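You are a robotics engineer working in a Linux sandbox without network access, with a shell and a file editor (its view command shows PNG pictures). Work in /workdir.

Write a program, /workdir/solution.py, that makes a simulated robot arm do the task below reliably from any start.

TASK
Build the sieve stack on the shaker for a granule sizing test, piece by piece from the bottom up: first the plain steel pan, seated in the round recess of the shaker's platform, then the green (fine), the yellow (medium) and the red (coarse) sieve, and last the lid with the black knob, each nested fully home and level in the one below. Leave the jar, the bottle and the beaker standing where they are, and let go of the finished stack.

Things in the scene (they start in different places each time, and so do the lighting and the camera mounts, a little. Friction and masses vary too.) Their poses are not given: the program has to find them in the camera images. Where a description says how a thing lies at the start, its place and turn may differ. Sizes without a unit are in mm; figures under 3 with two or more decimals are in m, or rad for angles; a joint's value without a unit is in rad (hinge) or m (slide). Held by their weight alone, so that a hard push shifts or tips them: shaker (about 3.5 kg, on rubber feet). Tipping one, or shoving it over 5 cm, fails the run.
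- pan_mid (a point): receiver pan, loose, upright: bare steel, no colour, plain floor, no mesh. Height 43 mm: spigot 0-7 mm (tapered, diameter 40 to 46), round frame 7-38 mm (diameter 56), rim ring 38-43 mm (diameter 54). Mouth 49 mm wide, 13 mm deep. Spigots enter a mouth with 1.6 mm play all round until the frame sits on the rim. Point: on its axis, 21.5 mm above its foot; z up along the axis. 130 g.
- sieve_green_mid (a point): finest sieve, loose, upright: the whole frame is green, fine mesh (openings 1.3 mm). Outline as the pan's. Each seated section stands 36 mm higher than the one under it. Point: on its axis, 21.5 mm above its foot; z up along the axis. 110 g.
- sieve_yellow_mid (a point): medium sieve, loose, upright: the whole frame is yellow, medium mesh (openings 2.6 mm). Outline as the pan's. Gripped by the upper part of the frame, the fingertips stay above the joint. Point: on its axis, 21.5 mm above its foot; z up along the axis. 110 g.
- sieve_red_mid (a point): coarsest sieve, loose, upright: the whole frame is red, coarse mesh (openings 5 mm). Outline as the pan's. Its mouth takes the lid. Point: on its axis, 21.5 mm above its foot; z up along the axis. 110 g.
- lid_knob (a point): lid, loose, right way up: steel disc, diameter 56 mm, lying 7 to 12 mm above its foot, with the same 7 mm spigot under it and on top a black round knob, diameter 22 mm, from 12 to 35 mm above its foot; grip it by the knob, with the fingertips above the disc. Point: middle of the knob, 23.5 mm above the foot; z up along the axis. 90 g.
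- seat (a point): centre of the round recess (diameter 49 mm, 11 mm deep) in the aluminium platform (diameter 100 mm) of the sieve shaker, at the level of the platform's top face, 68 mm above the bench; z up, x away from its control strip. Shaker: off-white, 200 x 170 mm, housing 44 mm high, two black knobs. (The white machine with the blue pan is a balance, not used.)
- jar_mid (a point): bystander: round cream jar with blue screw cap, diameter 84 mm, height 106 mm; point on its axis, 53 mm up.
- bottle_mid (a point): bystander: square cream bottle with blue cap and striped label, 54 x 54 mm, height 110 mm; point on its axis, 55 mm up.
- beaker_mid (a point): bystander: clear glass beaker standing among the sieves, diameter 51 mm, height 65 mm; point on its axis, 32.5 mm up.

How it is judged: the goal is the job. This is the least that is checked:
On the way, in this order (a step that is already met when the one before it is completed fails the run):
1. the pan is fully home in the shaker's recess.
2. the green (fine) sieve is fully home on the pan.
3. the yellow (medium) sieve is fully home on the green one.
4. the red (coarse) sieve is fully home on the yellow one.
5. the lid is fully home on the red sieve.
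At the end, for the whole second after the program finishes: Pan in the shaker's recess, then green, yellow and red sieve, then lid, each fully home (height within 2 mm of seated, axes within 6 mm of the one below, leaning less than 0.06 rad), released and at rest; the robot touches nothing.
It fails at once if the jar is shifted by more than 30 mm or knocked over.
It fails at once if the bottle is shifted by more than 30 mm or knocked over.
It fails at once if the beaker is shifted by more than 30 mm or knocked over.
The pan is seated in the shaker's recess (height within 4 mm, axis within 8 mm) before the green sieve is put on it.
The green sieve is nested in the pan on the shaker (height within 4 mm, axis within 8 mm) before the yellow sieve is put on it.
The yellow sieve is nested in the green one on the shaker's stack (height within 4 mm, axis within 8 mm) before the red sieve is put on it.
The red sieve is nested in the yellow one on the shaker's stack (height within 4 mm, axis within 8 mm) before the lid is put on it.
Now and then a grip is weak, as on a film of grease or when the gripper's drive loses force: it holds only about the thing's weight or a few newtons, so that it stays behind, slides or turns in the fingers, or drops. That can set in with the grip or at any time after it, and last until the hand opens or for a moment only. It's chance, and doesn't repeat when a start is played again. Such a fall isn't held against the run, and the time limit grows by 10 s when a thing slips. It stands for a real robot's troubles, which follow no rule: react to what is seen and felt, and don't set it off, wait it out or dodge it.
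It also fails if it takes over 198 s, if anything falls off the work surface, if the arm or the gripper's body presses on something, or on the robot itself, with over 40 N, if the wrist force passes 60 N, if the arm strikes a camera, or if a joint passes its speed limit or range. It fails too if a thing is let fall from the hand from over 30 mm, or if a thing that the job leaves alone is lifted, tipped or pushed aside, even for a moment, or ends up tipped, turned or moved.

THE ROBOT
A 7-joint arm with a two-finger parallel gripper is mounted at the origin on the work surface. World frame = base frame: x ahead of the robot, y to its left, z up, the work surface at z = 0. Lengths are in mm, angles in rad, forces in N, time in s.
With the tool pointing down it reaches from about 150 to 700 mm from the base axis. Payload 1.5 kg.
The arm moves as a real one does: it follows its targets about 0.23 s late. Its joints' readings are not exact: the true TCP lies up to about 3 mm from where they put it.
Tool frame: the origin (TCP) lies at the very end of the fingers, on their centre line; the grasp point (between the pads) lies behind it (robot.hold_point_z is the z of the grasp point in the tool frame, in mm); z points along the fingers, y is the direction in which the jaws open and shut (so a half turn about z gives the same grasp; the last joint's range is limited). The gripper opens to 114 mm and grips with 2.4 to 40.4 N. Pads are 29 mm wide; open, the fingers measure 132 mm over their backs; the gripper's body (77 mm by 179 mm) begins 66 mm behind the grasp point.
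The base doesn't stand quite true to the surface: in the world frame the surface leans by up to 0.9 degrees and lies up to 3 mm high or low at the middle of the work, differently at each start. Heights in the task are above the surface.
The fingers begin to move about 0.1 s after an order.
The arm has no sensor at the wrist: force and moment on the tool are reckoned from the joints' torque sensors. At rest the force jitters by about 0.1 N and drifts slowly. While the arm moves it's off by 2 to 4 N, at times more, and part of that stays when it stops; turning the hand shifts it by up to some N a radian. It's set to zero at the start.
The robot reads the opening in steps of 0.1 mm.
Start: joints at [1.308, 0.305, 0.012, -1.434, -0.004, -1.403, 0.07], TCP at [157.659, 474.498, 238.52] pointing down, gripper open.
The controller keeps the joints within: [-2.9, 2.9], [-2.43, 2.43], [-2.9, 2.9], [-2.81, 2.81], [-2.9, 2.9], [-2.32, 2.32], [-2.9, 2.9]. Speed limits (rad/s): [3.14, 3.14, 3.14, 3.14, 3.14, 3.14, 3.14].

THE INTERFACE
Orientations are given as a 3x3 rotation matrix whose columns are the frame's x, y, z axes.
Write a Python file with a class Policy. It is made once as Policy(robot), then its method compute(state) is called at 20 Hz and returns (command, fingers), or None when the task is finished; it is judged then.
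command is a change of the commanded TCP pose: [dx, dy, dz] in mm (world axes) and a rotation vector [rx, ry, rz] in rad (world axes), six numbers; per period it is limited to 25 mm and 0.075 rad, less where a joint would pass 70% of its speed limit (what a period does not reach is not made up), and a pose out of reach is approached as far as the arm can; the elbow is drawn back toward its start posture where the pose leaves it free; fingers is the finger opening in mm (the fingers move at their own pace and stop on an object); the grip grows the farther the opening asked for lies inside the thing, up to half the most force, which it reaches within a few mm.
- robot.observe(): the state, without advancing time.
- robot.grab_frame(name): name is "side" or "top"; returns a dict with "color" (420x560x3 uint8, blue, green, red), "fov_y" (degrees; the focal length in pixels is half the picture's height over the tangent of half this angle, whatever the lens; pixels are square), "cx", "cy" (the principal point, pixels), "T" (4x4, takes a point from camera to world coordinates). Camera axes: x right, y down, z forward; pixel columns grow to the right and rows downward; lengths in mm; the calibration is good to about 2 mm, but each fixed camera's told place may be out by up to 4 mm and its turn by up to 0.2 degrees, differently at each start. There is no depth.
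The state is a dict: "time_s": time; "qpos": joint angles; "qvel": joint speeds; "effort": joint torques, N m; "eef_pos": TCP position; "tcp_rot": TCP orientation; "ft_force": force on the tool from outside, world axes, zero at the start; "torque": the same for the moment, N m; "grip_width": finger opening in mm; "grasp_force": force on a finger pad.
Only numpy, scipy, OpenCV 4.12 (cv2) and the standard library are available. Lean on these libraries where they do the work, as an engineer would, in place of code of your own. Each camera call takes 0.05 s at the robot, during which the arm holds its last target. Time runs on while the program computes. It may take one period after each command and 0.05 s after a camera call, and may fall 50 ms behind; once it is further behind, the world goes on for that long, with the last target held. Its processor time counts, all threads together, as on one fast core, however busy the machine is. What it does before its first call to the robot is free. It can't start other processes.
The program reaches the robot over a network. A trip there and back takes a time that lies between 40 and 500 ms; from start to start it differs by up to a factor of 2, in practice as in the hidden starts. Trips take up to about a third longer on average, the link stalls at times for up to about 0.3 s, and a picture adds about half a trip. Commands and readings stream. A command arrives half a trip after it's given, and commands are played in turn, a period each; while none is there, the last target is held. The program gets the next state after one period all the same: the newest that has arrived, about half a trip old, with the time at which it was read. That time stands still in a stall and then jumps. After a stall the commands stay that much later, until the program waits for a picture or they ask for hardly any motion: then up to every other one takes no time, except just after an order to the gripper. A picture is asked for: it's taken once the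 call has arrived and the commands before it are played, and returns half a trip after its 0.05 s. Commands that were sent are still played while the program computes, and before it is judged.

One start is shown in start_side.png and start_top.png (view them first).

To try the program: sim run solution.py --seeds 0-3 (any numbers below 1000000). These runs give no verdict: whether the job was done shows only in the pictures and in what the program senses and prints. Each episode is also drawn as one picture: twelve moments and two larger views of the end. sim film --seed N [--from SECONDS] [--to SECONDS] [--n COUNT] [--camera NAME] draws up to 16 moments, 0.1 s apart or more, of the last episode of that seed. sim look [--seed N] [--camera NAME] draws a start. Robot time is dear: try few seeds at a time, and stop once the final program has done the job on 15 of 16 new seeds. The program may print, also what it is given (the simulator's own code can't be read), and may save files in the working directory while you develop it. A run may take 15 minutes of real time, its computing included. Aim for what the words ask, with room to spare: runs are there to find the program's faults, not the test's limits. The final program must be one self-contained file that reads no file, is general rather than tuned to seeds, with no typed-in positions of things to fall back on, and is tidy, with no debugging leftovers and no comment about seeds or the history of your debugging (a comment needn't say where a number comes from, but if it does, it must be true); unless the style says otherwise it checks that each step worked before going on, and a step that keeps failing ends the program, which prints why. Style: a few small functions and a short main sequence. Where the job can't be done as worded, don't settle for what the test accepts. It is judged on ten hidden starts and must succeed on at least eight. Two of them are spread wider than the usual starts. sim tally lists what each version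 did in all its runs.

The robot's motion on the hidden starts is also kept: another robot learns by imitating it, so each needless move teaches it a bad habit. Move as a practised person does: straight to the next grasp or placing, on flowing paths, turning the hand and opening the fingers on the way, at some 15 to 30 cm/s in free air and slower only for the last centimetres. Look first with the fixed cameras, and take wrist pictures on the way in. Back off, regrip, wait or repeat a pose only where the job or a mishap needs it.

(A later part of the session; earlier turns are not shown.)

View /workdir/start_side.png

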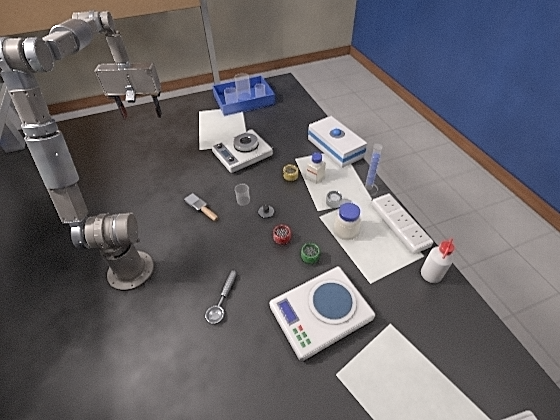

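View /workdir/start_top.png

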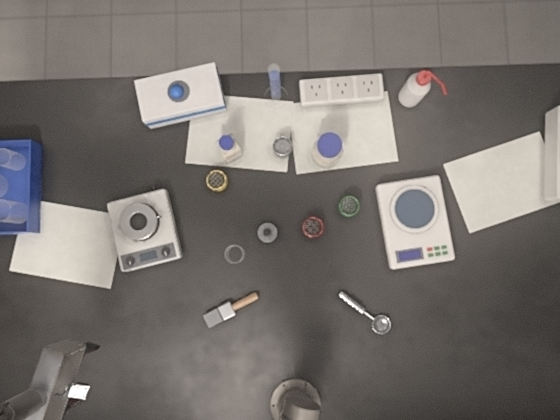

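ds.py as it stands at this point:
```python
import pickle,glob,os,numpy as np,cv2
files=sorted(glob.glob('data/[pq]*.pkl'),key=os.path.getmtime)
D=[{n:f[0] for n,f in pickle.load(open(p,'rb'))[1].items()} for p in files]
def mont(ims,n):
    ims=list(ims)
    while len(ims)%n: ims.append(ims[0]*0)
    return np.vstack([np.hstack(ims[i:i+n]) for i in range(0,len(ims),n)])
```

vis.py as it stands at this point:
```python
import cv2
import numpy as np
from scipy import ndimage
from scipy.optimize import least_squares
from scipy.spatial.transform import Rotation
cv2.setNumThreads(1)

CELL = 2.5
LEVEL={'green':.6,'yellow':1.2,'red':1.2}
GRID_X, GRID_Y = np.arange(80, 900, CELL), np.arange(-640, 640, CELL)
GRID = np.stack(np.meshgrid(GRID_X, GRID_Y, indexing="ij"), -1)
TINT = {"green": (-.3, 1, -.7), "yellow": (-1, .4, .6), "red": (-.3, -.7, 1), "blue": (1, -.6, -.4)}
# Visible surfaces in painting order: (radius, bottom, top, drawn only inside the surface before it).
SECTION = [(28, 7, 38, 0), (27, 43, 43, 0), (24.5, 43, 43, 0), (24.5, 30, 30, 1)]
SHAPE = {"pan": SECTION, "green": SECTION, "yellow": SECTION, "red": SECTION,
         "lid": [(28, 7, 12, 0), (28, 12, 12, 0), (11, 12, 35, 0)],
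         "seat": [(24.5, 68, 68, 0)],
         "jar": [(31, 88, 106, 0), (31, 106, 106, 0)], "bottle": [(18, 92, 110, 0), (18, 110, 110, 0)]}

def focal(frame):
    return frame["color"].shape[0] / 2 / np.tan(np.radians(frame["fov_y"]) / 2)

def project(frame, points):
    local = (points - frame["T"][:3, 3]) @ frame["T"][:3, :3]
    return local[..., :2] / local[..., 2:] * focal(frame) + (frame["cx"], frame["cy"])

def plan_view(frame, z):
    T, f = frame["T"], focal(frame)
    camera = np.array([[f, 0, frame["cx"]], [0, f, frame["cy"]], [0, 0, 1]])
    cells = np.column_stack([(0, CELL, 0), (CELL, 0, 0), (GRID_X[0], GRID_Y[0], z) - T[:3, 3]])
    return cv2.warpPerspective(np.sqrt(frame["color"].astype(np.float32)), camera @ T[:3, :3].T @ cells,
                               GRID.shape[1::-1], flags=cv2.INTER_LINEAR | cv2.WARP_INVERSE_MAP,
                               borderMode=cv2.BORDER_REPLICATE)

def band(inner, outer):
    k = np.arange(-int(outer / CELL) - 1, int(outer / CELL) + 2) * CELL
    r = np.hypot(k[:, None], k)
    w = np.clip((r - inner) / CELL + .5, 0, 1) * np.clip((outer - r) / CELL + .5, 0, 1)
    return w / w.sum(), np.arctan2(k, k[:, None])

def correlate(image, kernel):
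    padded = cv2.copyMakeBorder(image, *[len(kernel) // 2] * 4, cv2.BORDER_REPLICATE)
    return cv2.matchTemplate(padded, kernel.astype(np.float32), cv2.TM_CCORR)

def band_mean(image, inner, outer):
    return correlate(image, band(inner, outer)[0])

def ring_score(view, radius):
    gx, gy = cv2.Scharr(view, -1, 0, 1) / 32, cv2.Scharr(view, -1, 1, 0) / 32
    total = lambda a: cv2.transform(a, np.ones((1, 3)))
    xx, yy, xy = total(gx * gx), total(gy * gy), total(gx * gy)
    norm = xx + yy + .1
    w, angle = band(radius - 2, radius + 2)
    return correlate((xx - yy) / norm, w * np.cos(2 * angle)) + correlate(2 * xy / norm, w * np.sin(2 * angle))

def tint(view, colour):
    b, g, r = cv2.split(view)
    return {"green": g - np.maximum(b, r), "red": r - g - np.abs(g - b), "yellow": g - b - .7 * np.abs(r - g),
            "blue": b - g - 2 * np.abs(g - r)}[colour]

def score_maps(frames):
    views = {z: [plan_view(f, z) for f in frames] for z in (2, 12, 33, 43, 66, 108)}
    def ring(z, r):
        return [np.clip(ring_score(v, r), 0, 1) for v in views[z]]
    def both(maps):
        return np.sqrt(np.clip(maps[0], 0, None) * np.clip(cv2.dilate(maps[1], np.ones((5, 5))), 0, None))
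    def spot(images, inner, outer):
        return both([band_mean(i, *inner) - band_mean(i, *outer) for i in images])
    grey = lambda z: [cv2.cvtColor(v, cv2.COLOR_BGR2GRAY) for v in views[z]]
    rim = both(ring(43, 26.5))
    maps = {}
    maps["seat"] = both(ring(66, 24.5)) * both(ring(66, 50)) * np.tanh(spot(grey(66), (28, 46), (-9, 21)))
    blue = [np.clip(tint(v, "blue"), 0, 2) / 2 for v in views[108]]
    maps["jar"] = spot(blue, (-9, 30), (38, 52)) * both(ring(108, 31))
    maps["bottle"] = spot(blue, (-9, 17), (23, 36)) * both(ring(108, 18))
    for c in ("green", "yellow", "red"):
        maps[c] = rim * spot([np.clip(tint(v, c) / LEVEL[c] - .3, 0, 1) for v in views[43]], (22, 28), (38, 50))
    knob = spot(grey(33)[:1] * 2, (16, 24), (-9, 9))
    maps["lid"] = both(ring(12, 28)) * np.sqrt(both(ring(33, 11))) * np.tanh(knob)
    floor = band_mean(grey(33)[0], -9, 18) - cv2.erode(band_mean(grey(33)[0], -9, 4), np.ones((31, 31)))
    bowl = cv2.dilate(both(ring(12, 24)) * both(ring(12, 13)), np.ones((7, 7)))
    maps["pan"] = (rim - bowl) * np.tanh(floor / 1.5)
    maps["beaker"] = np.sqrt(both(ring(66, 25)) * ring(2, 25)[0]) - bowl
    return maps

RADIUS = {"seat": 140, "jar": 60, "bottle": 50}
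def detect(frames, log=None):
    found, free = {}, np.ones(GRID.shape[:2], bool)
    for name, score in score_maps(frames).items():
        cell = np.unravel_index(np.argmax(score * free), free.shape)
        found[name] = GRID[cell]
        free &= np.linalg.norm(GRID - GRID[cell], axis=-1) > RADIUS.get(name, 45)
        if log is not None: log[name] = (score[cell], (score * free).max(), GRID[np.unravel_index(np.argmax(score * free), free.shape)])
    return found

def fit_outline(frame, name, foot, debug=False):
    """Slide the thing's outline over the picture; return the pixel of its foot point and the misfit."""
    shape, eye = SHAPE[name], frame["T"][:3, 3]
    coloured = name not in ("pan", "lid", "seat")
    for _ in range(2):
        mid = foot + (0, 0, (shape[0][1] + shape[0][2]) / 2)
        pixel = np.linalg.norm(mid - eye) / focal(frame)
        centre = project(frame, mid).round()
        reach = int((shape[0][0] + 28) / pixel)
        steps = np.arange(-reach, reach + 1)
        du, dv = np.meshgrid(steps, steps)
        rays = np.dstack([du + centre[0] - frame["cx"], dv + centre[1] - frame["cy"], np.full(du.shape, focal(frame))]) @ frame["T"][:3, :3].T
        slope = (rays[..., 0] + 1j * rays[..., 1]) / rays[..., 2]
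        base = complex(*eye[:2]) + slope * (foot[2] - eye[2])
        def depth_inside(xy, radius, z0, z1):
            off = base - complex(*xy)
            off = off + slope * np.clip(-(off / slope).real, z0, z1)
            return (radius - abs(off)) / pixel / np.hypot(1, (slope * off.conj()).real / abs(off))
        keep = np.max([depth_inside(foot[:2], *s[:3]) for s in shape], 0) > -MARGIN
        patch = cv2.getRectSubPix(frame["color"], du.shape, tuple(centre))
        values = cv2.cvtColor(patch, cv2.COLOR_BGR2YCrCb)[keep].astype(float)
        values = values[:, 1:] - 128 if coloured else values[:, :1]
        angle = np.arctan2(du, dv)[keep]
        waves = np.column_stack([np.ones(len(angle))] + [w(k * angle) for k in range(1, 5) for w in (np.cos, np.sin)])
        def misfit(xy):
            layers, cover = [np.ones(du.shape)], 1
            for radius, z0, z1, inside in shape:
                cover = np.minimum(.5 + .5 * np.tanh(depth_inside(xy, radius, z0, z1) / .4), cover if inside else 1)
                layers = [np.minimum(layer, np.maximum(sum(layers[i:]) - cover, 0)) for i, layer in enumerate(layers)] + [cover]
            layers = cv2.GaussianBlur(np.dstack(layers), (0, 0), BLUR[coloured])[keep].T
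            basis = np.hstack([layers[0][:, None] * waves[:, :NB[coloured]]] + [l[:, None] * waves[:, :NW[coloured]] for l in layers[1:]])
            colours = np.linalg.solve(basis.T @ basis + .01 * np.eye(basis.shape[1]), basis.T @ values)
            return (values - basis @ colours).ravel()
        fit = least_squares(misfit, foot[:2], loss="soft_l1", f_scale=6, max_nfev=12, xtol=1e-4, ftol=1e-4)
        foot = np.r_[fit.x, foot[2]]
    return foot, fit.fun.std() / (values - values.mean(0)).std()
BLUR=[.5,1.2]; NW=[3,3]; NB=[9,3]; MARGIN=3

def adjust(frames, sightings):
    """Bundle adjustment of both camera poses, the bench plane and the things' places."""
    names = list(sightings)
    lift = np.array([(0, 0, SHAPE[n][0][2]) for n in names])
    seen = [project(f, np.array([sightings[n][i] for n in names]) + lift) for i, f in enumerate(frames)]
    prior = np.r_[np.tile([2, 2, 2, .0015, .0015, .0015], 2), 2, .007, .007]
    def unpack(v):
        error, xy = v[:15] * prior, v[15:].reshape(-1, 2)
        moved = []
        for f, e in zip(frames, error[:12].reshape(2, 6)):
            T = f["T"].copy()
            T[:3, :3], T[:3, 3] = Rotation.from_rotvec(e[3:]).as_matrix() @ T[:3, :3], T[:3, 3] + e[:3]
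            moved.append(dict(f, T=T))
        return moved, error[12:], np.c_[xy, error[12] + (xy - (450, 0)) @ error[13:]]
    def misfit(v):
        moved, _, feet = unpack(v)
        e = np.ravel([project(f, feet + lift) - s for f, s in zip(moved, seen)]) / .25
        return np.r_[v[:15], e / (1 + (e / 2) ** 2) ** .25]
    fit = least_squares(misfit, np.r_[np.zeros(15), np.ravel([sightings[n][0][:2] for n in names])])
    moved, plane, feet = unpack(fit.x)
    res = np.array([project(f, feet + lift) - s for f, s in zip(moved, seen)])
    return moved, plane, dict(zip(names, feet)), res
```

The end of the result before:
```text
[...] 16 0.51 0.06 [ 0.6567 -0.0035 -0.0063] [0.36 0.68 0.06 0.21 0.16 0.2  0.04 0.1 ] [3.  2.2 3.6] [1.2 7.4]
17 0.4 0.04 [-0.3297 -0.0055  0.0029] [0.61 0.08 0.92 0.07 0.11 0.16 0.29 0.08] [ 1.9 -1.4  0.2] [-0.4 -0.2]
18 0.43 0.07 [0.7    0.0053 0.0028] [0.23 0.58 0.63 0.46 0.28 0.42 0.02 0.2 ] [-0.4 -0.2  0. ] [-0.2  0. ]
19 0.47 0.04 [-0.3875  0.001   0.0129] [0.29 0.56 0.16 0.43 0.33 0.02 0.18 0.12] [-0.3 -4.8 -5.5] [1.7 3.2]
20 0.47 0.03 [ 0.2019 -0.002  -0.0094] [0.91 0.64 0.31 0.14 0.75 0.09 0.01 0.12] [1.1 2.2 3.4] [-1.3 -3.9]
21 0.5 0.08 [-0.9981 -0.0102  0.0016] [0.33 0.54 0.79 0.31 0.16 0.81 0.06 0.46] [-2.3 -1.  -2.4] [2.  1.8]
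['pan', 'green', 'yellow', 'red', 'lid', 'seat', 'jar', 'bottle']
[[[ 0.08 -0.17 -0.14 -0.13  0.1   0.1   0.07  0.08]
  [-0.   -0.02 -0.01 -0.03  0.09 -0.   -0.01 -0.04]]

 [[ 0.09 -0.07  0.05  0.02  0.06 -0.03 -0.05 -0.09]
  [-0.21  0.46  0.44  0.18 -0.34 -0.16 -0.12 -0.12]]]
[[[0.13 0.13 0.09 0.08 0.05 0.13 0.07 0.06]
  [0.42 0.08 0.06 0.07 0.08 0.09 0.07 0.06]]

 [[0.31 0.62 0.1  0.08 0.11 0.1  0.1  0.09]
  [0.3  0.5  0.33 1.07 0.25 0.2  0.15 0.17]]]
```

```bash
cd /workdir; cat > t4.py <<'E'
from ds import *
import vis
from vis import *
from multiprocessing import Pool
np.set_printoptions(suppress=True,linewidth=150)
L=pickle.load(open('data/L.pk','rb'))
def ev(a):
    vis.BLUR,vis.NW,vis.NB,vis.MARGIN,sec,pan=a
    for n in ('red','green','yellow'): vis.SHAPE[n]=sec
    vis.SHAPE['pan']=pan
    R=[];P=[];E=[]
    for k,d in enumerate(D):
        fr=[d['top'],d['side']]
        S={n:[fit_outline(f,n,np.r_[L[k][n],0.])[0] for f in fr] for n in SHAPE}
        mv,pl,feet,res=adjust(fr,S);R.append(res);P.append(pl)
        E.append([project(f,np.array([500,0,40.]))-project(m,np.array([500,0,40.])) for f,m in zip(fr,mv)])
    R=np.array(R)
    return '%s\n%s\n%s\n%s %s E %s %s'%(a,R.mean(0).transpose(0,2,1).reshape(4,8)[[1,2,3]].round(2),R.std(0).transpose(0,2,1).reshape(4,8)[[1,2,3]].round(2),np.mean(P,0).round(4),np.std(P,0).round(4),np.mean(E,0).ravel().round(2),np.std(E,0).ravel().round(2))
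A=[(28,7,38,0),(27,43,43,0),(24.5,43,43,0),(21,30,30,1)]
B=[(28,7,38,0),(27,43,43,0),(23.5,43,43,0),(22,30,30,1)]
C=[(28,7,38,0),(27,43,43,0),(22,32,32,0)]
J=[([.5,1.7],[3,3],[9,1],3,A,A),([.6,1.7],[3,1],[5,1],3,B,B),([.6,1.7],[1,1],[9,3],3,A,A),([.6,1.7],[5,3],[9,1],2,B,B)]
for r in Pool(4).map(ev,J): print(r)
E
OPENBLAS_NUM_THREADS=1 python3 t4.py
```

```text
([0.5, 1.7], [3, 3], [9, 1], 3, [(28, 7, 38, 0), (27, 43, 43, 0), (24.5, 43, 43, 0), (21, 30, 30, 1)], [(28, 7, 38, 0), (27, 43, 43, 0), (24.5, 43, 43, 0), (21, 30, 30, 1)])
[[ 0.07 -0.05 -0.03 -0.05  0.08  0.01  0.01 -0.02]
 [ 0.06 -0.17  0.01 -0.01  0.02 -0.03 -0.   -0.08]
 [-0.21  0.32  0.35  0.31 -0.56 -0.25 -0.05  0.24]]
[[0.12 0.12 0.06 0.07 0.07 0.07 0.09 0.12]
 [0.17 0.81 0.08 0.09 0.09 0.08 0.12 0.31]
 [0.33 0.61 0.29 0.57 0.29 0.28 0.26 0.95]]
[0.1851 0.0004 0.0021] [0.6186 0.0058 0.0052] E [-0.09  0.12  0.17  0.19] [0.56 0.58 0.53 0.52]
([0.6, 1.7], [3, 1], [5, 1], 3, [(28, 7, 38, 0), (27, 43, 43, 0), (23.5, 43, 43, 0), (22, 30, 30, 1)], [(28, 7, 38, 0), (27, 43, 43, 0), (23.5, 43, 43, 0), (22, 30, 30, 1)])
[[ 0.03 -0.03 -0.06 -0.04  0.06  0.01  0.03 -0.02]
 [ 0.02  0.02 -0.03 -0.    0.01 -0.03  0.05 -0.03]
 [-0.27  0.27  0.26  0.16 -0.53 -0.2   0.03  0.16]]
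[[0.13 0.12 0.09 0.08 0.08 0.09 0.1  0.13]
 [0.21 0.16 0.11 0.12 0.1  0.1  0.13 0.17]
 [0.51 0.31 0.18 0.57 0.31 0.21 0.3  0.61]]
[0.1238 0.0011 0.0024] [0.6605 0.0055 0.0053] E [-0.07  0.14  0.15  0.1 ] [0.52 0.58 0.53 0.52]
([0.6, 1.7], [1, 1], [9, 3], 3, [(28, 7, 38, 0), (27, 43, 43, 0), (24.5, 43, 43, 0), (21, 30, 30, 1)], [(28, 7, 38, 0), (27, 43, 43, 0), (24.5, 43, 43, 0), (21, 30, 30, 1)])
[[ 0.03 -0.   -0.03 -0.03  0.04 -0.01  0.03 -0.02]
 [ 0.01  0.13  0.01  0.01 -0.01 -0.04  0.04 -0.05]
 [-0.18  0.39  0.21  0.16 -0.39 -0.07 -0.05 -0.12]]
[[0.12 0.17 0.07 0.09 0.09 0.1  0.07 0.07]
 [0.15 0.38 0.09 0.13 0.12 0.12 0.11 0.09]
 [0.22 0.28 0.48 0.59 0.26 0.25 0.13 0.22]]
[-0.0295 -0.0022  0.0007] [0.6391 0.0062 0.005 ] E [-0.08  0.13  0.17 -0.03] [0.5  0.57 0.5  0.48]
([0.6, 1.7], [5, 3], [9, 1], 2, [(28, 7, 38, 0), (27, 43, 43, 0), (23.5, 43, 43, 0), (22, 30, 30, 1)], [(28, 7, 38, 0), (27, 43, 43, 0), (23.5, 43, 43, 0), (22, 30, 30, 1)])
[[ 0.08 -0.02 -0.04 -0.07  0.08  0.01 -0.01 -0.03]
 [ 0.1  -0.08  0.01 -0.02  0.03 -0.03 -0.03 -0.07]
 [-0.25  0.27  0.34  0.39 -0.47 -0.26 -0.05  0.13]]
[[0.15 0.13 0.08 0.09 0.08 0.07 0.08 0.12]
 [0.3  0.69 0.11 0.11 0.1  0.08 0.12 0.22]
 [0.37 0.57 0.26 0.29 0.23 0.27 0.21 0.67]]
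[ 0.1313 -0.0001  0.0025] [0.6165 0.0062 0.0052] E [-0.07  0.14  0.16  0.19] [0.55 0.57 0.53 0.51]
```

```bash
cd /workdir; sed -i 's/^BLUR=.*/BLUR=[.6,1.7]; NW=[1,1]; NB=[9,3]; MARGIN=3/; s/(24.5, 30, 30, 1)\]$/(21, 30, 30, 1)]/' vis.py; grep -n "^SECTION" vis.py
cat > exp_tail.py <<'E'

import pickle
def down(yaw):
    c,s=np.cos(yaw),np.sin(yaw)
    return np.array([[c,s,0],[s,-c,0],[0,0,-1.]])
class Policy:
    def __init__(s, robot):
        s.r=robot; s.st=robot.observe(); s.log=[]; s.tag=''
        s.p=s.st['eef_pos'].copy(); s.R=s.st['tcp_rot'].copy(); s.yaw=np.arctan2(s.R[1,0],s.R[0,0]); s.f=114
        s.g=s.main(); s.pics=[]
    def step(s,p,yaw):
        R=down(yaw); c=np.r_[p-s.p,Rotation.from_matrix(R@s.R.T).as_rotvec()]; s.p=np.array(p);s.R=R;s.yaw=yaw
        yield c,s.f
    def wait(s,t):
        for i in range(int(t*20)): yield from s.step(s.p,s.yaw)
    def path(s,*w):
        P=[np.r_[s.p,s.yaw]];T=[0]
        for p,yaw,v in w:
            q=np.r_[p,yaw];T.append(T[-1]+max(np.linalg.norm(q[:3]-P[-1][:3])/v,abs(q[3]-P[-1][3])/1.1,.01));P.append(q)
        t=np.arange(-.2,T[-1]+.25,.05);Q=np.column_stack([np.interp(t,T,c) for c in np.array(P).T])
        Q=ndimage.convolve1d(Q,np.hanning(9)/4,axis=0,mode='nearest')
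        for q in Q: yield from s.step(q[:3],q[3])
    def main(s):
        fr=[s.r.grab_frame(n) for n in ('top','side')]
        L=detect(fr);S={n:[fit_outline(f,n,np.r_[L[n],0.])[0] for f in fr] for n in SHAPE}
        mv,pl,feet,res=adjust(fr,S);print(pl,{n:p.round(1) for n,p in feet.items()},s.r.observe()['time_s'])
        p=feet['pan'];q=feet['seat']+(0,0,61);yaw=0.
        s.f=80;s.tag='go'
        yield from s.path((p+(0,0,130),yaw,280),(p+(0,0,55),yaw,200),(p+(0,0,19),yaw,80))
        yield from s.wait(1)
        s.tag='grip'
        for f in (62,57,56,55,54,53,52,50,45):
            s.f=f; yield from s.wait(.5)
        s.tag='carry'
        yield from s.path((p+(0,0,120),yaw,200),(q+(0,0,60),yaw,250),(q+(0,0,19+16),yaw,80))
        yield from s.wait(1)
        s.pics.append([s.r.grab_frame(n) for n in ('top','side')])
        for o in [(0,0),(3.5,0),(-3.5,0),(0,3.5),(0,-3.5),(8,0),(-8,0),(0,8),(0,-8)]:
            s.tag='move'
            yield from s.path((q+(*o,19+14),yaw,40)); yield from s.wait(.5)
            s.tag='t%s'%(o,);f0=s.st['ft_force'].copy()
            while s.st['ft_force'][2]-f0[2]<6 and s.p[2]>q[2]+19-10:
                yield from s.step(s.p-(0,0,.3),yaw)
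            yield from s.wait(1)
            s.tag='move'
            yield from s.path((q+(*o,19+14),yaw,40))
        pickle.dump((s.log,q,s.pics),open('data/exp.pk','wb'))
    def compute(s,state):
        s.st=state; s.log.append((s.tag,s.p.copy(),s.f,state))
        return next(s.g,None)
E
cat vis.py exp_tail.py > exp.py; sim run exp.py --seeds 1
cat > pl.py <<'E'
import pickle,numpy as np
np.set_printoptions(suppress=True,linewidth=200,precision=2)
log,q,pics=pickle.load(open('data/exp.pk','rb'))
for i,(tag,p,f,s) in enumerate(log):
    if i%(5 if tag in('go','grip','carry') else 4)==0 and tag!='move': print(tag,'%.2f'%s['time_s'],p-q-(0,0,19),s['eef_pos']-q-(0,0,19),'F',s['ft_force'],'T',s['torque'],f,'%.1f %.1f'%(s['grip_width'],s['grasp_force']))
E
python3 pl.py
```

```text
14:SECTION = [(28, 7, 38, 0), (27, 43, 43, 0), (24.5, 43, 43, 0), (21, 30, 30, 1)]
seed 1: ran (61.28 s, 0.45 s of it while the program computed)
  peaks (forces smoothed over 0.04 s; joint_speed as a share of its limit): {'wrist_N': 15.89, 'joint_speed': 0.2}
  printed:
    [-1.77701424e+00 -8.39188648e-03  1.50229143e-03] {'pan': array([569.7, -83.5,  -2.9]), 'green': array([694.7, -13. ,  -3.9]), 'yellow': array([508.1, 167.3,  -2. ]), 'red': array([ 614.1, -203.8,   -3.5]), 'lid': array([512.8,  22.7,  -2.3]), 'seat': array([ 396.5, -301.1,   -1.8]), 'jar': array([746.3,  77.3,  -4.1]), 'bottle': array([ 681.9, -109.8,   -3.9])} 1.025
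seed 1 drawn, picture: /workdir/pics/film_23_1.png
1 run
 0.00 [-242.46  777.58  160.  ] [-242.46  777.58  160.  ] F [0. 0. 0.] T [ 0.   -0.01  0.  ] 114 114.3 0.0
go 1.27 [-237.73  771.22  158.74] [-242.28  777.55  160.03] F [0.4  0.73 0.58] T [ 0.04 -0.05  0.05] 80 114.3 0.0
go 1.52 [-201.25  722.08  148.99] [-240.01  776.61  160.67] F [0.72 0.5  0.05] T [ 0.04 -0.05  0.  ] 80 95.5 0.0
go 1.77 [-160.04  666.58  137.97] [-222.02  754.28  156.77] F [-0.01  1.05 -0.84] T [-0.03  0.05  0.06] 80 80.3 0.0
go 2.02 [-118.84  611.07  126.96] [-182.11  702.86  147.06] F [1.02 0.61 0.22] T [ 0.03 -0.06  0.01] 80 80.0 0.0
go 2.27 [-77.63 555.57 115.94] [-142.04  649.34  136.54] F [-0.92  0.16  0.63] T [ 0.02 -0.03  0.09] 80 80.0 0.0
go 2.52 [-36.42 500.06 104.93] [-100.94  594.29  125.57] F [-1.14  0.19 -0.02] T [0.   0.01 0.1 ] 80 80.0 0.0
go 2.77 [  4.78 444.56  93.91] [-60.48 538.29 116.62] F [-2.38  0.23  0.15] T [-0.01  0.04  0.13] 80 80.0 0.0
go 3.02 [ 45.99 389.06  82.89] [-22.66 483.91 104.45] F [-0.95  0.09  0.77] T [ 0.02 -0.1   0.04] 80 80.0 0.0
go 3.27 [ 87.2  333.55  71.88] [ 18.3  426.79  92.91] F [-2.01  0.31  0.08] T [0.   0.   0.08] 80 80.0 0.0
go 3.52 [128.4  278.05  60.86] [ 59.42 372.06  82.25] F [-1.55  0.24 -0.04] T [0.   0.03 0.06] 80 80.0 0.0
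go 3.77 [166.25 227.07  46.67] [101.02 315.13  71.99] F [-3.56 -0.01 -0.24] T [-0.01  0.1   0.  ] 80 80.0 0.0
go 4.03 [173.26 217.63   3.31] [142.05 260.08  61.13] F [-5.46 -0.18 -0.4 ] T [-0.01  0.14 -0.08] 80 80.0 0.0
go 4.27 [173.26 217.63 -34.15] [169.4  220.12  37.86] F [-4.29  0.65  0.82] T [-0.02  0.01 -0.02] 80 80.0 0.0
go 4.52 [173.26 217.63 -54.17] [177.84 214.86  -3.94] F [-4.3   0.87 -0.11] T [ 0.01  0.07 -0.03] 80 80.0 0.0
go 4.77 [173.26 217.63 -62.13] [177.29 214.89 -35.58] F [-4.36  1.24  1.05] T [-0.01 -0.02 -0.03] 80 80.0 0.0
go 5.03 [173.26 217.63 -62.13] [176.87 215.6  -55.97] F [-3.58  0.85  0.28] T [ 0.    0.01 -0.01] 80 80.0 0.0
go 5.28 [173.26 217.63 -62.13] [176.83 215.62 -61.39] F [-3.55  1.42  1.03] T [0.01 0.01 0.01] 80 80.0 0.0
go 5.52 [173.26 217.63 -62.13] [176.2  215.64 -64.03] F [-3.96  0.28  1.07] T [-0.03 -0.   -0.07] 80 80.0 0.0
go 5.77 [173.26 217.63 -62.13] [176.37 215.6  -63.51] F [-4.65  0.04  0.89] T [-0.04 -0.   -0.11] 80 80.0 0.0
grip 6.03 [173.26 217.63 -62.13] [176.82 215.65 -62.11] F [-5.3   0.31 -0.08] T [-0.01  0.09 -0.1 ] 62 80.0 0.0
grip 6.27 [173.26 217.63 -62.13] [176.91 215.64 -61.84] F [-5.59  0.7   0.02] T [ 0.01  0.11 -0.09] 62 69.6 0.0
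grip 6.53 [173.26 217.63 -62.13] [176.91 215.65 -61.82] F [-5.32  0.41 -0.01] T [ 0.01  0.1  -0.08] 57 62.0 0.0
grip 6.78 [173.26 217.63 -62.13] [176.92 215.98 -61.84] F [-4.81  0.72  0.2 ] T [ 0.05  0.1  -0.07] 57 57.3 0.1
grip 7.03 [173.26 217.63 -62.13] [177.03 216.31 -61.82] F [-4.02  0.9   0.05] T [ 0.01  0.07 -0.03] 56 57.0 0.0
grip 7.28 [173.26 217.63 -62.13] [177.03 216.42 -61.82] F [-4.32  0.01 -0.27] T [-0.01  0.1  -0.09] 56 56.1 0.1
grip 7.53 [173.26 217.63 -62.13] [177.01 216.4  -61.82] F [-4.84  0.26 -0.02] T [-0.    0.09 -0.12] 55 56.1 0.3
grip 7.78 [173.26 217.63 -62.13] [177.02 216.01 -61.82] F [-3.8   0.55  0.73] T [ 0.03  0.01 -0.08] 55 55.4 19.9
grip 8.03 [173.26 217.63 -62.13] [176.95 215.67 -61.82] F [-3.7   0.16  0.62] T [ 0.02 -0.01 -0.1 ] 54 55.4 20.0
grip 8.27 [173.26 217.63 -62.13] [176.94 215.63 -61.82] F [-3.59  0.2   0.7 ] T [ 0.03 -0.03 -0.09] 54 55.4 20.2
grip 8.52 [173.26 217.63 -62.13] [176.95 215.63 -61.8 ] F [-3.78  0.17  1.23] T [ 0.02 -0.04 -0.1 ] 53 55.4 20.2
grip 8.78 [173.26 217.63 -62.13] [176.95 215.6  -61.82] F [-3.71  0.21  0.84] T [ 0.03 -0.04 -0.09] 53 55.4 20.2
grip 9.03 [173.26 217.63 -62.13] [176.93 215.64 -61.82] F [-3.51  0.24  1.08] T [ 0.02 -0.05 -0.09] 52 55.4 20.2
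grip 9.27 [173.26 217.63 -62.13] [176.93 215.62 -61.82] F [-3.41  0.35  1.21] T [ 0.02 -0.03 -0.09] 52 55.4 20.2
grip 9.53 [173.26 217.63 -62.13] [176.95 215.61 -61.79] F [-3.7   0.05  1.19] T [ 0.01 -0.04 -0.1 ] 50 55.4 20.2
grip 9.77 [173.26 217.63 -62.13] [176.95 215.64 -61.79] F [-3.45  0.2   1.45] T [ 0.02 -0.05 -0.08] 50 55.4 20.2
grip 10.03 [173.26 217.63 -62.13] [176.94 215.61 -61.8 ] F [-3.79  0.18  1.28] T [ 0.01 -0.04 -0.1 ] 45 55.4 20.2
grip 10.27 [173.26 217.63 -62.13] [176.94 215.63 -61.8 ] F [-3.54  0.24  1.21] T [ 0.01 -0.03 -0.1 ] 45 55.4 20.2
carry 10.53 [173.26 217.63 -60.14] [176.94 215.63 -61.81] F [-3.92  0.22  1.48] T [ 0.02 -0.05 -0.09] 45 55.4 20.2
carry 10.77 [173.26 217.63 -22.13] [176.93 215.6  -61.79] F [-3.44 -0.1   0.88] T [ 0.   -0.04 -0.1 ] 45 55.4 20.2
carry 11.02 [171.84 215.85  26.07] [173.76 215.58 -51.39] F [-3.52  1.22 -2.52] T [0.03 0.1  0.02] 45 55.4 20.2
carry 11.26 [142.9  179.49  39.25] [176.93 214.64 -10.27] F [-3.34  0.46 -1.4 ] T [ 0.    0.08 -0.04] 45 55.4 20.2
carry 11.53 [103.97 130.6   39.72] [167.96 204.12  30.59] F [-3.47  1.08 -0.85] T [ 0.08  0.07 -0.07] 45 55.4 20.2
carry 11.78 [65.04 81.7  40.2 ] [134.99 161.6   40.09] F [-4.88  0.   -1.53] T [ 0.02  0.13 -0.13] 45 55.4 20.2
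carry 12.02 [26.12 32.81 40.68] [ 98.36 114.69  41.64] F [-2.95 -0.12 -1.15] T [-0.01  0.05 -0.08] 45 55.4 20.2
carry 12.28 [ 0.73  0.92 34.03] [57.89 63.9  42.29] F [-4.13  1.01 -0.76] T [ 0.01  0.03 -0.02] 45 55.4 20.2
carry 12.52 [ 0.  -0.  17.7] [20.77 17.3  41.71] F [-4.94  0.36  0.01] T [-0.05  0.06 -0.03] 45 55.4 20.2
carry 12.78 [ 0. -0. 16.] [ 5.82 -0.99 31.51] F [-4.34  0.56 -1.23] T [ 0.    0.08 -0.05] 45 55.4 20.2
carry 13.01 [ 0. -0. 16.] [ 3.83 -1.88 19.75] F [-4.03 -1.23 -0.1 ] T [-0.07 -0.05 -0.18] 45 55.4 20.2
carry 13.28 [ 0. -0. 16.] [ 3.94 -1.68 16.74] F [-4.32  0.55 -0.34] T [-0.01 -0.01 -0.04] 45 55.4 20.2
carry 13.53 [ 0. -0. 16.] [ 3.72 -1.86 16.2 ] F [-3.59  0.87  0.05] T [-0.02 -0.05 -0.02] 45 55.4 20.2
t(0, 0) 15.51 [ 0.  -0.  13.4] [ 3.71 -2.04 14.7 ] F [-4.1   0.13 -1.04] T [-0.01  0.07 -0.09] 45 55.4 20.2
t(0, 0) 15.71 [ 0.  -0.  12.2] [ 3.71 -2.02 14.53] F [-4.68  0.09 -1.33] T [ 0.    0.09 -0.11] 45 55.4 20.2
t(0, 0) 15.92 [ 0. -0. 11.] [ 3.72 -2.04 14.18] F [-5.04  0.66 -1.49] T [ 0.02  0.13 -0.09] 45 55.4 20.2
t(0, 0) 16.10 [ 0.  -0.   9.8] [ 3.79 -2.08 13.66] F [-5.08 -0.32 -0.41] T [-0.03  0.05 -0.16] 45 55.4 20.2
t(0, 0) 16.32 [ 0.  -0.   8.6] [ 3.91 -2.13 12.99] F [-4.97  0.6  -0.39] T [-0.01  0.05 -0.09] 45 55.4 20.2
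t(0, 0) 16.49 [ 0.  -0.   7.4] [ 3.81 -2.06 11.37] F [-4.76  0.37 -0.53] T [-0.01  0.05 -0.09] 45 55.4 20.2
t(0, 0) 16.71 [ 0.  -0.   6.2] [ 3.68 -2.01  9.48] F [-4.99  0.5   0.01] T [-0.03 -0.02 -0.09] 45 55.4 20.2
t(0, 0) 16.92 [ 0. -0.  5.] [ 3.66 -1.99  8.07] F [-4.67  0.3  -0.57] T [-0.01  0.05 -0.08] 45 55.4 20.2
t(0, 0) 17.12 [ 0.  -0.   3.8] [ 3.67 -2.    6.84] F [-4.53  0.42 -0.49] T [-0.01  0.03 -0.08] 45 55.4 20.2
t(0, 0) 17.32 [ 0.  -0.   2.6] [ 3.68 -2.    5.65] F [-4.23  0.76 -0.46] T [-0.    0.03 -0.04] 45 55.4 20.2
t(0, 0) 17.50 [ 0.  -0.   1.4] [ 3.67 -1.99  4.54] F [-3.85  0.43 -0.86] T [-0.01  0.04 -0.06] 45 55.4 20.2
t(0, 0) 17.71 [ 0.  -0.   0.2] [ 3.65 -2.01  3.3 ] F [-4.54  1.05 -1.23] T [ 0.02  0.08 -0.01] 45 55.4 20.2
t(0, 0) 17.92 [ 0. -0. -1.] [ 3.82 -2.03  2.12] F [-3.76  1.35 -0.05] T [ 0.   -0.02  0.  ] 45 55.4 20.2
t(0, 0) 18.12 [ 0.  -0.  -2.2] [ 3.83 -2.04  1.87] F [-4.97  1.84  4.95] T [ 0.23  0.16 -0.03] 45 55.4 20.2
t(0, 0) 18.32 [ 0.  -0.  -2.5] [ 3.85 -2.05  1.8 ] F [-6.23  2.11  9.77] T [ 0.4   0.36 -0.08] 45 55.4 20.2
t(0, 0) 18.52 [ 0.  -0.  -2.5] [ 3.88 -2.05  1.74] F [-7.08  2.75 13.45] T [ 0.55  0.55 -0.08] 45 55.4 20.2
t(0, 0) 18.72 [ 0.  -0.  -2.5] [ 3.87 -2.02  1.71] F [-7.3   3.04 14.82] T [ 0.61  0.63 -0.1 ] 45 55.4 20.3
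t(0, 0) 18.92 [ 0.  -0.  -2.5] [ 3.88 -2.04  1.69] F [-7.52  2.72 15.37] T [ 0.63  0.64 -0.1 ] 45 55.4 20.3
t(0, 0) 19.10 [ 0.  -0.  -2.5] [ 3.88 -2.04  1.68] F [-7.43  3.02 15.59] T [ 0.64  0.66 -0.11] 45 55.4 20.3
t(3.5, 0) 21.31 [ 3.5 -0.  12.8] [ 7.05 -2.15 15.01] F [-3.8   0.55 -1.15] T [ 0.02  0.07 -0.03] 45 55.4 20.2
t(3.5, 0) 21.52 [ 3.5 -0.  11.6] [ 7.06 -1.91 14.31] F [-4.42  0.65 -0.65] T [ 0.01  0.03 -0.05] 45 55.4 20.2
t(3.5, 0) 21.72 [ 3.5 -0.  10.4] [ 7.65 -2.21 13.62] F [-4.7   0.5  -0.98] T [-0.    0.05 -0.07] 45 55.4 20.2
t(3.5, 0) 21.91 [ 3.5 -0.   9.2] [ 8.39 -2.62 12.99] F [-4.68  0.62 -0.67] T [-0.    0.02 -0.06] 45 55.4 20.2
t(3.5, 0) 22.10 [ 3.5 -0.   8. ] [ 8.3  -2.45 11.73] F [-4.29  0.79 -0.55] T [ 0.    0.03 -0.04] 45 55.4 20.2
t(3.5, 0) 22.32 [ 3.5 -0.   6.8] [ 7.66 -1.96  9.89] F [-3.97  0.02 -0.39] T [-0.02  0.   -0.08] 45 55.4 20.2
t(3.5, 0) 22.52 [ 3.5 -0.   5.6] [ 7.47 -1.78  8.52] F [-4.31  0.18  0.15] T [-0.03 -0.03 -0.07] 45 55.4 20.2
t(3.5, 0) 22.71 [ 3.5 -0.   4.4] [ 7.4  -1.71  7.31] F [-3.98  1.24 -0.68] T [ 0.01  0.02 -0.  ] 45 55.4 20.2
t(3.5, 0) 22.91 [ 3.5 -0.   3.2] [ 7.41 -1.66  6.1 ] F [-3.52  1.1  -0.04] T [-0.   -0.04  0.01] 45 55.4 20.2
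t(3.5, 0) 23.12 [ 3.5 -0.   2. ] [ 7.27 -1.86  4.87] F [-4.26  1.12  0.33] T [-0.01 -0.04 -0.02] 45 55.4 20.2
t(3.5, 0) 23.31 [ 3.5 -0.   0.8] [ 7.14 -2.    3.7 ] F [-3.66  0.47 -0.11] T [-0.01 -0.04 -0.03] 45 55.4 20.2
t(3.5, 0) 23.52 [ 3.5 -0.  -0.4] [ 7.08 -2.08  2.46] F [-3.56  0.92 -0.39] T [ 0.    0.   -0.01] 45 55.4 20.2
t(3.5, 0) 23.72 [ 3.5 -0.  -1.6] [ 7.06 -2.09  1.86] F [-4.36  1.5   2.83] T [ 0.13  0.15 -0.  ] 45 55.4 20.2
t(3.5, 0) 23.92 [ 3.5 -0.  -2.2] [ 7.08 -2.07  1.78] F [-5.24  2.42  8.09] T [ 0.39  0.39 -0.02] 45 55.4 20.2
t(3.5, 0) 24.11 [ 3.5 -0.  -2.2] [ 7.08 -2.07  1.71] F [-6.12  3.13 11.3 ] T [ 0.54  0.59 -0.04] 45 55.4 20.2
t(3.5, 0) 24.32 [ 3.5 -0.  -2.2] [ 7.08 -2.09  1.69] F [-6.78  3.22 13.  ] T [ 0.6   0.65 -0.02] 45 55.4 20.2
t(3.5, 0) 24.51 [ 3.5 -0.  -2.2] [ 7.09 -2.08  1.68] F [-6.64  3.7  13.39] T [ 0.62  0.69 -0.03] 45 55.4 20.2
t(3.5, 0) 24.72 [ 3.5 -0.  -2.2] [ 7.09 -2.1   1.7 ] F [-6.73  3.85 13.51] T [ 0.63  0.67 -0.03] 45 55.4 20.2
t(-3.5, 0) 26.91 [-3.5 -0.  13.7] [ 0.19 -1.77 14.43] F [-3.6  -0.08 -1.12] T [-0.    0.07 -0.1 ] 45 55.4 20.2
t(-3.5, 0) 27.12 [-3.5 -0.  12.5] [ 0.15 -1.89 14.35] F [-3.44  0.08 -1.28] T [-0.01  0.06 -0.09] 45 55.4 20.2
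t(-3.5, 0) 27.32 [-3.5 -0.  11.3] [ 0.2  -1.97 14.16] F [-3.64 -0.16 -1.67] T [ 0.    0.11 -0.1 ] 45 55.4 20.2
t(-3.5, 0) 27.51 [-3.5 -0.  10.1] [ 0.26 -2.06 13.72] F [-3.86  0.04 -1.74] T [ 0.02  0.13 -0.09] 45 55.4 20.2
t(-3.5, 0) 27.72 [-3.5 -0.   8.9] [ 0.39 -2.17 13.22] F [-3.91  0.44 -1.07] T [-0.    0.05 -0.06] 45 55.4 20.2
t(-3.5, 0) 27.91 [-3.5 -0.   7.7] [ 0.46 -2.19 12.18] F [-3.77  1.18 -1.49] T [ 0.03  0.08 -0.  ] 45 55.4 20.2
t(-3.5, 0) 28.12 [-3.5 -0.   6.5] [ 0.24 -2.06  9.9 ] F [-3.45  0.49 -0.77] T [ 0.    0.05 -0.04] 45 55.4 20.2
t(-3.5, 0) 28.30 [-3.5 -0.   5.3] [ 0.41 -2.07  8.69] F [-2.81  0.8   0.38] T [ 0.06  0.06 -0.04] 45 55.4 20.2
t(-3.5, 0) 28.52 [-3.5 -0.   4.1] [ 1.   -2.09  7.99] F [-3.51 -0.06  4.25] T [ 0.03  0.12 -0.11] 45 55.4 20.2
t(-3.5, 0) 28.72 [-3.5 -0.   3.2] [ 1.51 -2.    7.38] F [-3.95  0.56  6.14] T [ 0.05  0.27 -0.08] 45 55.4 20.2
t(-3.5, 0) 28.92 [-3.5 -0.   3.2] [ 2.48 -1.93  6.47] F [-3.32  0.84  5.6 ] T [ 0.01  0.19 -0.01] 45 55.4 20.2
t(-3.5, 0) 29.12 [-3.5 -0.   3.2] [ 3.4  -2.    5.56] F [-2.15  2.35  6.02] T [0.14 0.04 0.05] 45 55.4 20.2
t(-3.5, 0) 29.30 [-3.5 -0.   3.2] [ 3.47 -2.01  5.47] F [-2.45  2.36  6.43] T [0.16 0.04 0.05] 45 55.4 20.2
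t(-3.5, 0) 29.52 [-3.5 -0.   3.2] [ 3.47 -2.02  5.46] F [-2.42  2.24  6.77] T [0.16 0.03 0.04] 45 55.4 20.2
t(0, 3.5) 31.72 [ 0.   3.5 12.8] [ 3.52  1.61 14.44] F [-5.4  -0.19 -1.15] T [-0.01  0.09 -0.13] 45 55.4 20.2
t(0, 3.5) 31.91 [ 0.   3.5 11.6] [ 3.73  1.49 14.44] F [-5.31  0.57 -1.42] T [ 0.01  0.13 -0.1 ] 45 55.4 20.2
t(0, 3.5) 32.11 [ 0.   3.5 10.4] [ 4.32  1.08 14.43] F [-4.98  0.25 -1.25] T [ 0.01  0.11 -0.09] 45 55.4 20.2
t(0, 3.5) 32.30 [0.  3.5 9.2] [ 5.07  0.61 14.43] F [-5.11 -0.08 -0.83] T [-0.01  0.06 -0.11] 45 55.4 20.2
t(0, 3.5) 32.52 [0.  3.5 8. ] [ 4.86  0.73 12.93] F [-5.42  0.67 -0.44] T [-0.01  0.03 -0.08] 45 55.4 20.2
t(0, 3.5) 32.71 [0.  3.5 6.8] [ 4.09  1.22 10.42] F [-4.92  0.42  0.11] T [-0.03 -0.01 -0.09] 45 55.4 20.2
t(0, 3.5) 32.92 [0.  3.5 5.6] [3.89 1.57 8.61] F [-3.79  0.15 -0.76] T [-0.01  0.03 -0.07] 45 55.4 20.2
t(0, 3.5) 33.12 [0.  3.5 4.4] [3.92 1.57 7.47] F [-4.93  0.15  0.31] T [ 0.02  0.07 -0.13] 45 55.4 20.2
t(0, 3.5) 33.32 [0.  3.5 3.2] [4.74 1.01 6.04] F [-4.38  0.27 -0.17] T [-0.05 -0.02 -0.07] 45 55.4 20.2
t(0, 3.5) 33.51 [0.  3.5 2. ] [4.89 0.97 5.18] F [-4.25 -0.01  0.22] T [-0.1  -0.03 -0.08] 45 55.4 20.2
t(0, 3.5) 33.72 [0.  3.5 0.8] [5.02 0.86 4.31] F [-2.88 -0.75  1.07] T [-0.2  -0.14 -0.07] 45 55.4 20.2
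t(0, 3.5) 33.92 [ 0.   3.5 -0.4] [4.91 0.76 3.7 ] F [-3.55 -0.33  4.8 ] T [-0.13 -0.14 -0.03] 45 55.4 20.2
t(0, 3.5) 34.12 [ 0.   3.5 -1. ] [4.79 0.68 3.27] F [-3.33 -0.    8.61] T [ 0.01 -0.07 -0.01] 45 55.4 20.2
t(0, 3.5) 34.31 [ 0.   3.5 -1. ] [4.73 0.64 3.09] F [-3.88 -0.12 11.46] T [ 0.08 -0.01 -0.01] 45 55.4 20.2
t(0, 3.5) 34.52 [ 0.   3.5 -1. ] [4.69 0.64 3.  ] F [-3.86 -0.1  12.73] T [ 0.08 -0.02 -0.01] 45 55.4 20.2
t(0, 3.5) 34.72 [ 0.   3.5 -1. ] [4.7  0.64 2.99] F [-3.83 -0.08 12.76] T [ 0.08 -0.02 -0.01] 45 55.4 20.2
t(0, 3.5) 34.91 [ 0.   3.5 -1. ] [4.68 0.64 2.98] F [-3.97 -0.11 12.98] T [ 0.08 -0.01 -0.  ] 45 55.4 20.2
t(0, -3.5) 37.12 [ 0.  -3.5 13.4] [ 2.97 -5.09 15.05] F [-3.93  0.33 -0.8 ] T [-0.    0.03 -0.08] 45 55.4 20.2
t(0, -3.5) 37.32 [ 0.  -3.5 12.2] [ 3.35 -5.33 14.46] F [-4.    0.44 -1.02] T [-0.    0.05 -0.06] 45 55.4 20.2
t(0, -3.5) 37.51 [ 0.  -3.5 11. ] [ 3.82 -5.59 13.96] F [-3.82  0.49 -1.12] T [ 0.01  0.06 -0.03] 45 55.4 20.2
t(0, -3.5) 37.72 [ 0.  -3.5  9.8] [ 4.49 -6.04 13.29] F [-3.87  0.68 -1.37] T [ 0.02  0.06 -0.06] 45 55.4 20.2
t(0, -3.5) 37.91 [ 0.  -3.5  8.6] [ 5.11 -6.46 12.58] F [-3.85  1.46 -0.92] T [0.02 0.04 0.03] 45 55.4 20.2
t(0, -3.5) 38.11 [ 0.  -3.5  7.4] [ 4.21 -5.83 10.73] F [-3.52  0.27 -1.07] T [ 0.    0.04 -0.06] 45 55.4 20.2
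t(0, -3.5) 38.32 [ 0.  -3.5  6.2] [ 3.83 -5.62  9.2 ] F [-3.04 -0.22 -1.11] T [-0.01  0.03 -0.08] 45 55.4 20.2
t(0, -3.5) 38.52 [ 0.  -3.5  5. ] [ 3.69 -5.52  7.9 ] F [-3.37 -0.1  -0.42] T [-0.03  0.01 -0.09] 45 55.4 20.2
t(0, -3.5) 38.72 [ 0.  -3.5  3.8] [ 3.94 -5.65  7.29] F [-3.47  1.41  2.89] T [ 0.04  0.02 -0.04] 45 55.4 20.2
t(0, -3.5) 38.92 [ 0.  -3.5  2.6] [ 4.32 -5.59  6.66] F [-4.02  1.21  5.89] T [ 0.04  0.18 -0.07] 45 55.4 20.2
t(0, -3.5) 39.12 [ 0.  -3.5  2.6] [ 5.32 -4.33  3.64] F [-3.87  1.79  1.64] T [ 0.11 -0.14  0.01] 45 55.4 20.2
t(0, -3.5) 39.32 [ 0.  -3.5  2.6] [ 5.16 -4.43  3.45] F [-3.09  2.44  2.78] T [ 0.31 -0.2  -0.  ] 45 55.4 20.2
t(0, -3.5) 39.52 [ 0.  -3.5  2.6] [ 5.13 -4.44  3.37] F [-2.84  2.98  3.87] T [ 0.41 -0.32  0.01] 45 55.4 20.2
t(0, -3.5) 39.72 [ 0.  -3.5  2.6] [ 5.06 -4.48  3.3 ] F [-2.42  4.05  4.4 ] T [ 0.55 -0.4   0.05] 45 55.4 20.2
t(0, -3.5) 39.85 [ 0.  -3.5  2.6] [ 4.99 -4.5   3.2 ] F [-2.22  4.5   4.53] T [ 0.66 -0.39  0.03] 45 55.4 20.2
t(8, 0) 41.92 [ 8.  -0.  13.7] [10.39 -2.93 14.22] F [-4.77  0.51 -0.63] T [-0.01  0.03 -0.08] 45 55.4 20.2
t(8, 0) 42.12 [ 8.  -0.  12.5] [10.34 -2.29 14.32] F [-3.71 -0.08 -0.7 ] T [-0.01  0.02 -0.08] 45 55.4 20.2
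t(8, 0) 42.32 [ 8.  -0.  11.3] [10.83 -1.81 14.32] F [-4.54  0.38 -0.73] T [-0.    0.04 -0.09] 45 55.4 20.2
t(8, 0) 42.51 [ 8.  -0.  10.1] [12.16 -2.28 14.32] F [-4.3   1.11 -1.46] T [ 0.03  0.1  -0.03] 45 55.4 20.2
t(8, 0) 42.72 [ 8.  -0.   8.9] [13.16 -2.86 14.33] F [-4.96  0.74 -1.87] T [ 0.03  0.16 -0.08] 45 55.4 20.2
t(8, 0) 42.91 [ 8.  -0.   7.7] [12.81 -2.56 12.77] F [-4.75  0.55 -1.47] T [ 0.02  0.12 -0.07] 45 55.4 20.2
t(8, 0) 43.12 [ 8.  -0.   6.5] [12.05 -2.1  10.05] F [-4.66  0.44 -0.99] T [-0.    0.06 -0.08] 45 55.4 20.2
t(8, 0) 43.32 [ 8.  -0.   5.3] [11.85 -1.93  8.29] F [-4.58  0.85 -0.86] T [ 0.01  0.05 -0.04] 45 55.4 20.2
t(8, 0) 43.50 [ 8.  -0.   4.1] [11.7  -1.93  7.07] F [-2.96  0.42 -0.8 ] T [ 0.    0.04 -0.02] 45 55.4 20.2
t(8, 0) 43.71 [ 8.  -0.   2.9] [11.41 -1.94  6.04] F [-4.   -0.09  0.07] T [ 0.03  0.25 -0.09] 45 55.4 20.2
t(8, 0) 43.89 [ 8.  -0.   1.7] [11.08 -2.03  5.18] F [-5.1  -0.23  3.32] T [ 0.04  0.37 -0.11] 45 55.4 20.2
t(8, 0) 44.12 [ 8.  -0.   1.1] [10.57 -2.15  4.03] F [-7.34  0.66  6.52] T [ 0.15  0.58 -0.11] 45 55.4 20.2
t(8, 0) 44.32 [ 8.  -0.   1.1] [10.03 -2.3   3.1 ] F [-7.67  2.01  7.26] T [ 0.36  0.8  -0.04] 45 55.4 20.2
t(8, 0) 44.49 [ 8.  -0.   1.1] [ 9.92 -2.29  2.9 ] F [-8.21  2.69  7.99] T [ 0.41  0.83 -0.03] 45 55.4 20.2
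t(8, 0) 44.72 [ 8.  -0.   1.1] [ 9.88 -2.31  2.83] F [-8.2   2.46  7.61] T [ 0.45  0.9  -0.06] 45 55.4 20.2
t(8, 0) 44.92 [ 8.  -0.   1.1] [ 9.89 -2.29  2.83] F [-8.25  2.34  7.61] T [ 0.46  0.89 -0.06] 45 55.4 20.2
t(-8, 0) 47.31 [-8.  -0.  13.1] [-4.32 -1.93 14.32] F [-3.94  0.15 -1.43] T [ 0.    0.08 -0.07] 45 55.4 20.2
t(-8, 0) 47.51 [-8.  -0.  11.9] [-4.34 -1.94 14.27] F [-3.97 -0.01 -0.97] T [-0.02  0.05 -0.1 ] 45 55.4 20.2
t(-8, 0) 47.72 [-8.  -0.  10.7] [-4.26 -2.   13.93] F [-3.33 -0.01 -0.8 ] T [-0.01  0.02 -0.08] 45 55.4 20.2
t(-8, 0) 47.92 [-8.  -0.   9.5] [-4.15 -2.11 13.49] F [-3.31  0.44 -0.38] T [ 0.   -0.01 -0.03] 45 55.4 20.2
t(-8, 0) 48.11 [-8.  -0.   8.3] [-4.01 -2.18 13.01] F [-3.13  0.78 -0.1 ] T [-0.   -0.06  0.  ] 45 55.4 20.2
t(-8, 0) 48.32 [-8.  -0.   7.1] [-4.18 -2.1  10.93] F [-3.55  0.5  -0.12] T [-0.01 -0.03 -0.05] 45 55.4 20.2
t(-8, 0) 48.51 [-8.  -0.   5.9] [-4.32 -1.98  9.06] F [-3.22  0.27 -0.7 ] T [-0.01  0.02 -0.06] 45 55.4 20.2
t(-8, 0) 48.72 [-8.  -0.   4.7] [-4.17 -2.03  8.06] F [-4.41  1.14  1.79] T [ 0.11  0.08 -0.04] 45 55.4 20.2
t(-8, 0) 48.92 [-8.  -0.   3.5] [-3.76 -2.01  7.66] F [-4.42  1.06  6.69] T [ 0.17  0.2  -0.08] 45 55.4 20.2
t(-8, 0) 49.10 [-8.  -0.   3.5] [-3.44 -1.99  7.38] F [-4.86  1.14 10.01] T [ 0.22  0.31 -0.12] 45 55.4 20.2
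t(-8, 0) 49.32 [-8.  -0.   3.5] [-3.14 -1.98  7.16] F [-5.12  1.63 11.86] T [ 0.3   0.45 -0.12] 45 55.4 20.2
t(-8, 0) 49.52 [-8.  -0.   3.5] [-2.95 -1.98  7.06] F [-5.17  1.02 11.96] T [ 0.29  0.46 -0.16] 45 55.4 20.2
t(-8, 0) 49.70 [-8.  -0.   3.5] [-2.94 -1.96  7.04] F [-5.24  1.1  12.08] T [ 0.27  0.45 -0.14] 45 55.4 20.2
t(-8, 0) 49.89 [-8.  -0.   3.5] [-2.93 -1.95  7.04] F [-5.28  1.1  12.14] T [ 0.27  0.44 -0.15] 45 55.4 20.2
t(0, 8) 52.11 [ 0.   8.  12.8] [ 3.59  6.03 14.98] F [-4.2   0.09 -1.16] T [-0.    0.05 -0.08] 45 55.4 20.2
t(0, 8) 52.32 [ 0.   8.  11.6] [ 3.85  5.94 14.99] F [-4.09 -0.31 -0.93] T [-0.02  0.04 -0.12] 45 55.4 20.2
t(0, 8) 52.52 [ 0.   8.  10.4] [ 4.54  5.64 14.78] F [-4.18  0.24 -0.4 ] T [-0.02  0.02 -0.07] 45 55.4 20.2
t(0, 8) 52.72 [0.  8.  9.2] [ 5.08  5.37 13.43] F [-4.78  1.   -0.33] T [ 0.01  0.03 -0.04] 45 55.4 20.2
t(0, 8) 52.92 [0. 8. 8.] [ 4.83  5.6  11.69] F [-5.1   0.74 -1.17] T [ 0.01  0.09 -0.07] 45 55.4 20.2
t(0, 8) 53.11 [0.  8.  6.8] [4.24 6.03 9.96] F [-4.15  0.56 -0.21] T [-0.02  0.01 -0.05] 45 55.4 20.2
t(0, 8) 53.32 [0.  8.  5.6] [4.14 6.08 9.07] F [-4.73  1.03  2.89] T [ 0.11  0.04 -0.04] 45 55.4 20.2
t(0, 8) 53.51 [0.  8.  4.7] [4.22 6.07 8.69] F [-5.66  1.7   6.69] T [ 0.32  0.21 -0.04] 45 55.4 20.2
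t(0, 8) 53.72 [0.  8.  4.7] [4.32 6.08 8.48] F [-6.62  2.17 10.44] T [ 0.48  0.37 -0.05] 45 55.4 20.2
t(0, 8) 53.91 [0.  8.  4.7] [4.37 6.07 8.39] F [-7.06  2.   12.54] T [ 0.56  0.46 -0.09] 45 55.4 20.3
t(0, 8) 54.12 [0.  8.  4.7] [4.38 6.08 8.37] F [-7.06  2.08 12.35] T [ 0.58  0.49 -0.08] 45 55.4 20.3
t(0, 8) 54.32 [0.  8.  4.7] [4.39 6.05 8.4 ] F [-6.96  2.09 12.65] T [ 0.58  0.49 -0.08] 45 55.4 20.3
t(0, -8) 56.71 [ 0.  -8.  12.8] [ 3.65 -9.84 14.32] F [-3.35  0.45 -1.51] T [ 0.02  0.07 -0.04] 45 55.4 20.2
t(0, -8) 56.92 [ 0.  -8.  11.6] [ 3.69 -9.78 14.17] F [-3.99  0.58 -0.99] T [ 0.    0.04 -0.05] 45 55.4 20.2
t(0, -8) 57.12 [ 0.  -8.  10.4] [  4.13 -10.15  13.63] F [-3.95  1.26 -1.71] T [0.04 0.1  0.01] 45 55.4 20.2
t(0, -8) 57.32 [ 0.  -8.   9.2] [  4.83 -10.75  12.99] F [-3.58  1.37 -1.58] T [0.04 0.08 0.01] 45 55.4 20.2
t(0, -8) 57.52 [ 0. -8.  8.] [  4.52 -10.53  11.54] F [-4.44  2.07 -0.53] T [0.03 0.02 0.06] 45 55.4 20.2
t(0, -8) 57.71 [ 0.  -8.   6.8] [  3.95 -10.18   9.95] F [-3.    1.07 -0.29] T [-0.   -0.04  0.  ] 45 55.4 20.2
t(0, -8) 57.92 [ 0.  -8.   5.6] [  3.84 -10.23   9.11] F [-4.18  2.38  2.62] T [0.06 0.05 0.05] 45 55.4 20.2
t(0, -8) 58.11 [ 0.  -8.   4.7] [  3.84 -10.27   8.75] F [-5.36  2.67  7.61] T [ 0.17  0.21 -0.03] 45 55.4 20.2
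t(0, -8) 58.30 [ 0.  -8.   4.7] [  3.89 -10.25   8.53] F [-5.94  3.49 10.44] T [ 0.24  0.41 -0.02] 45 55.4 20.2
t(0, -8) 58.52 [ 0.  -8.   4.7] [  3.97 -10.25   8.4 ] F [-6.66  3.99 12.09] T [ 0.3   0.56 -0.04] 45 55.4 20.2
t(0, -8) 58.71 [ 0.  -8.   4.7] [  3.98 -10.26   8.39] F [-6.72  3.88 12.18] T [ 0.3   0.57 -0.04] 45 55.4 20.2
t(0, -8) 58.89 [ 0.  -8.   4.7] [  3.98 -10.26   8.37] F [-6.39  3.69 12.28] T [ 0.31  0.57 -0.05] 45 55.4 20.2
```

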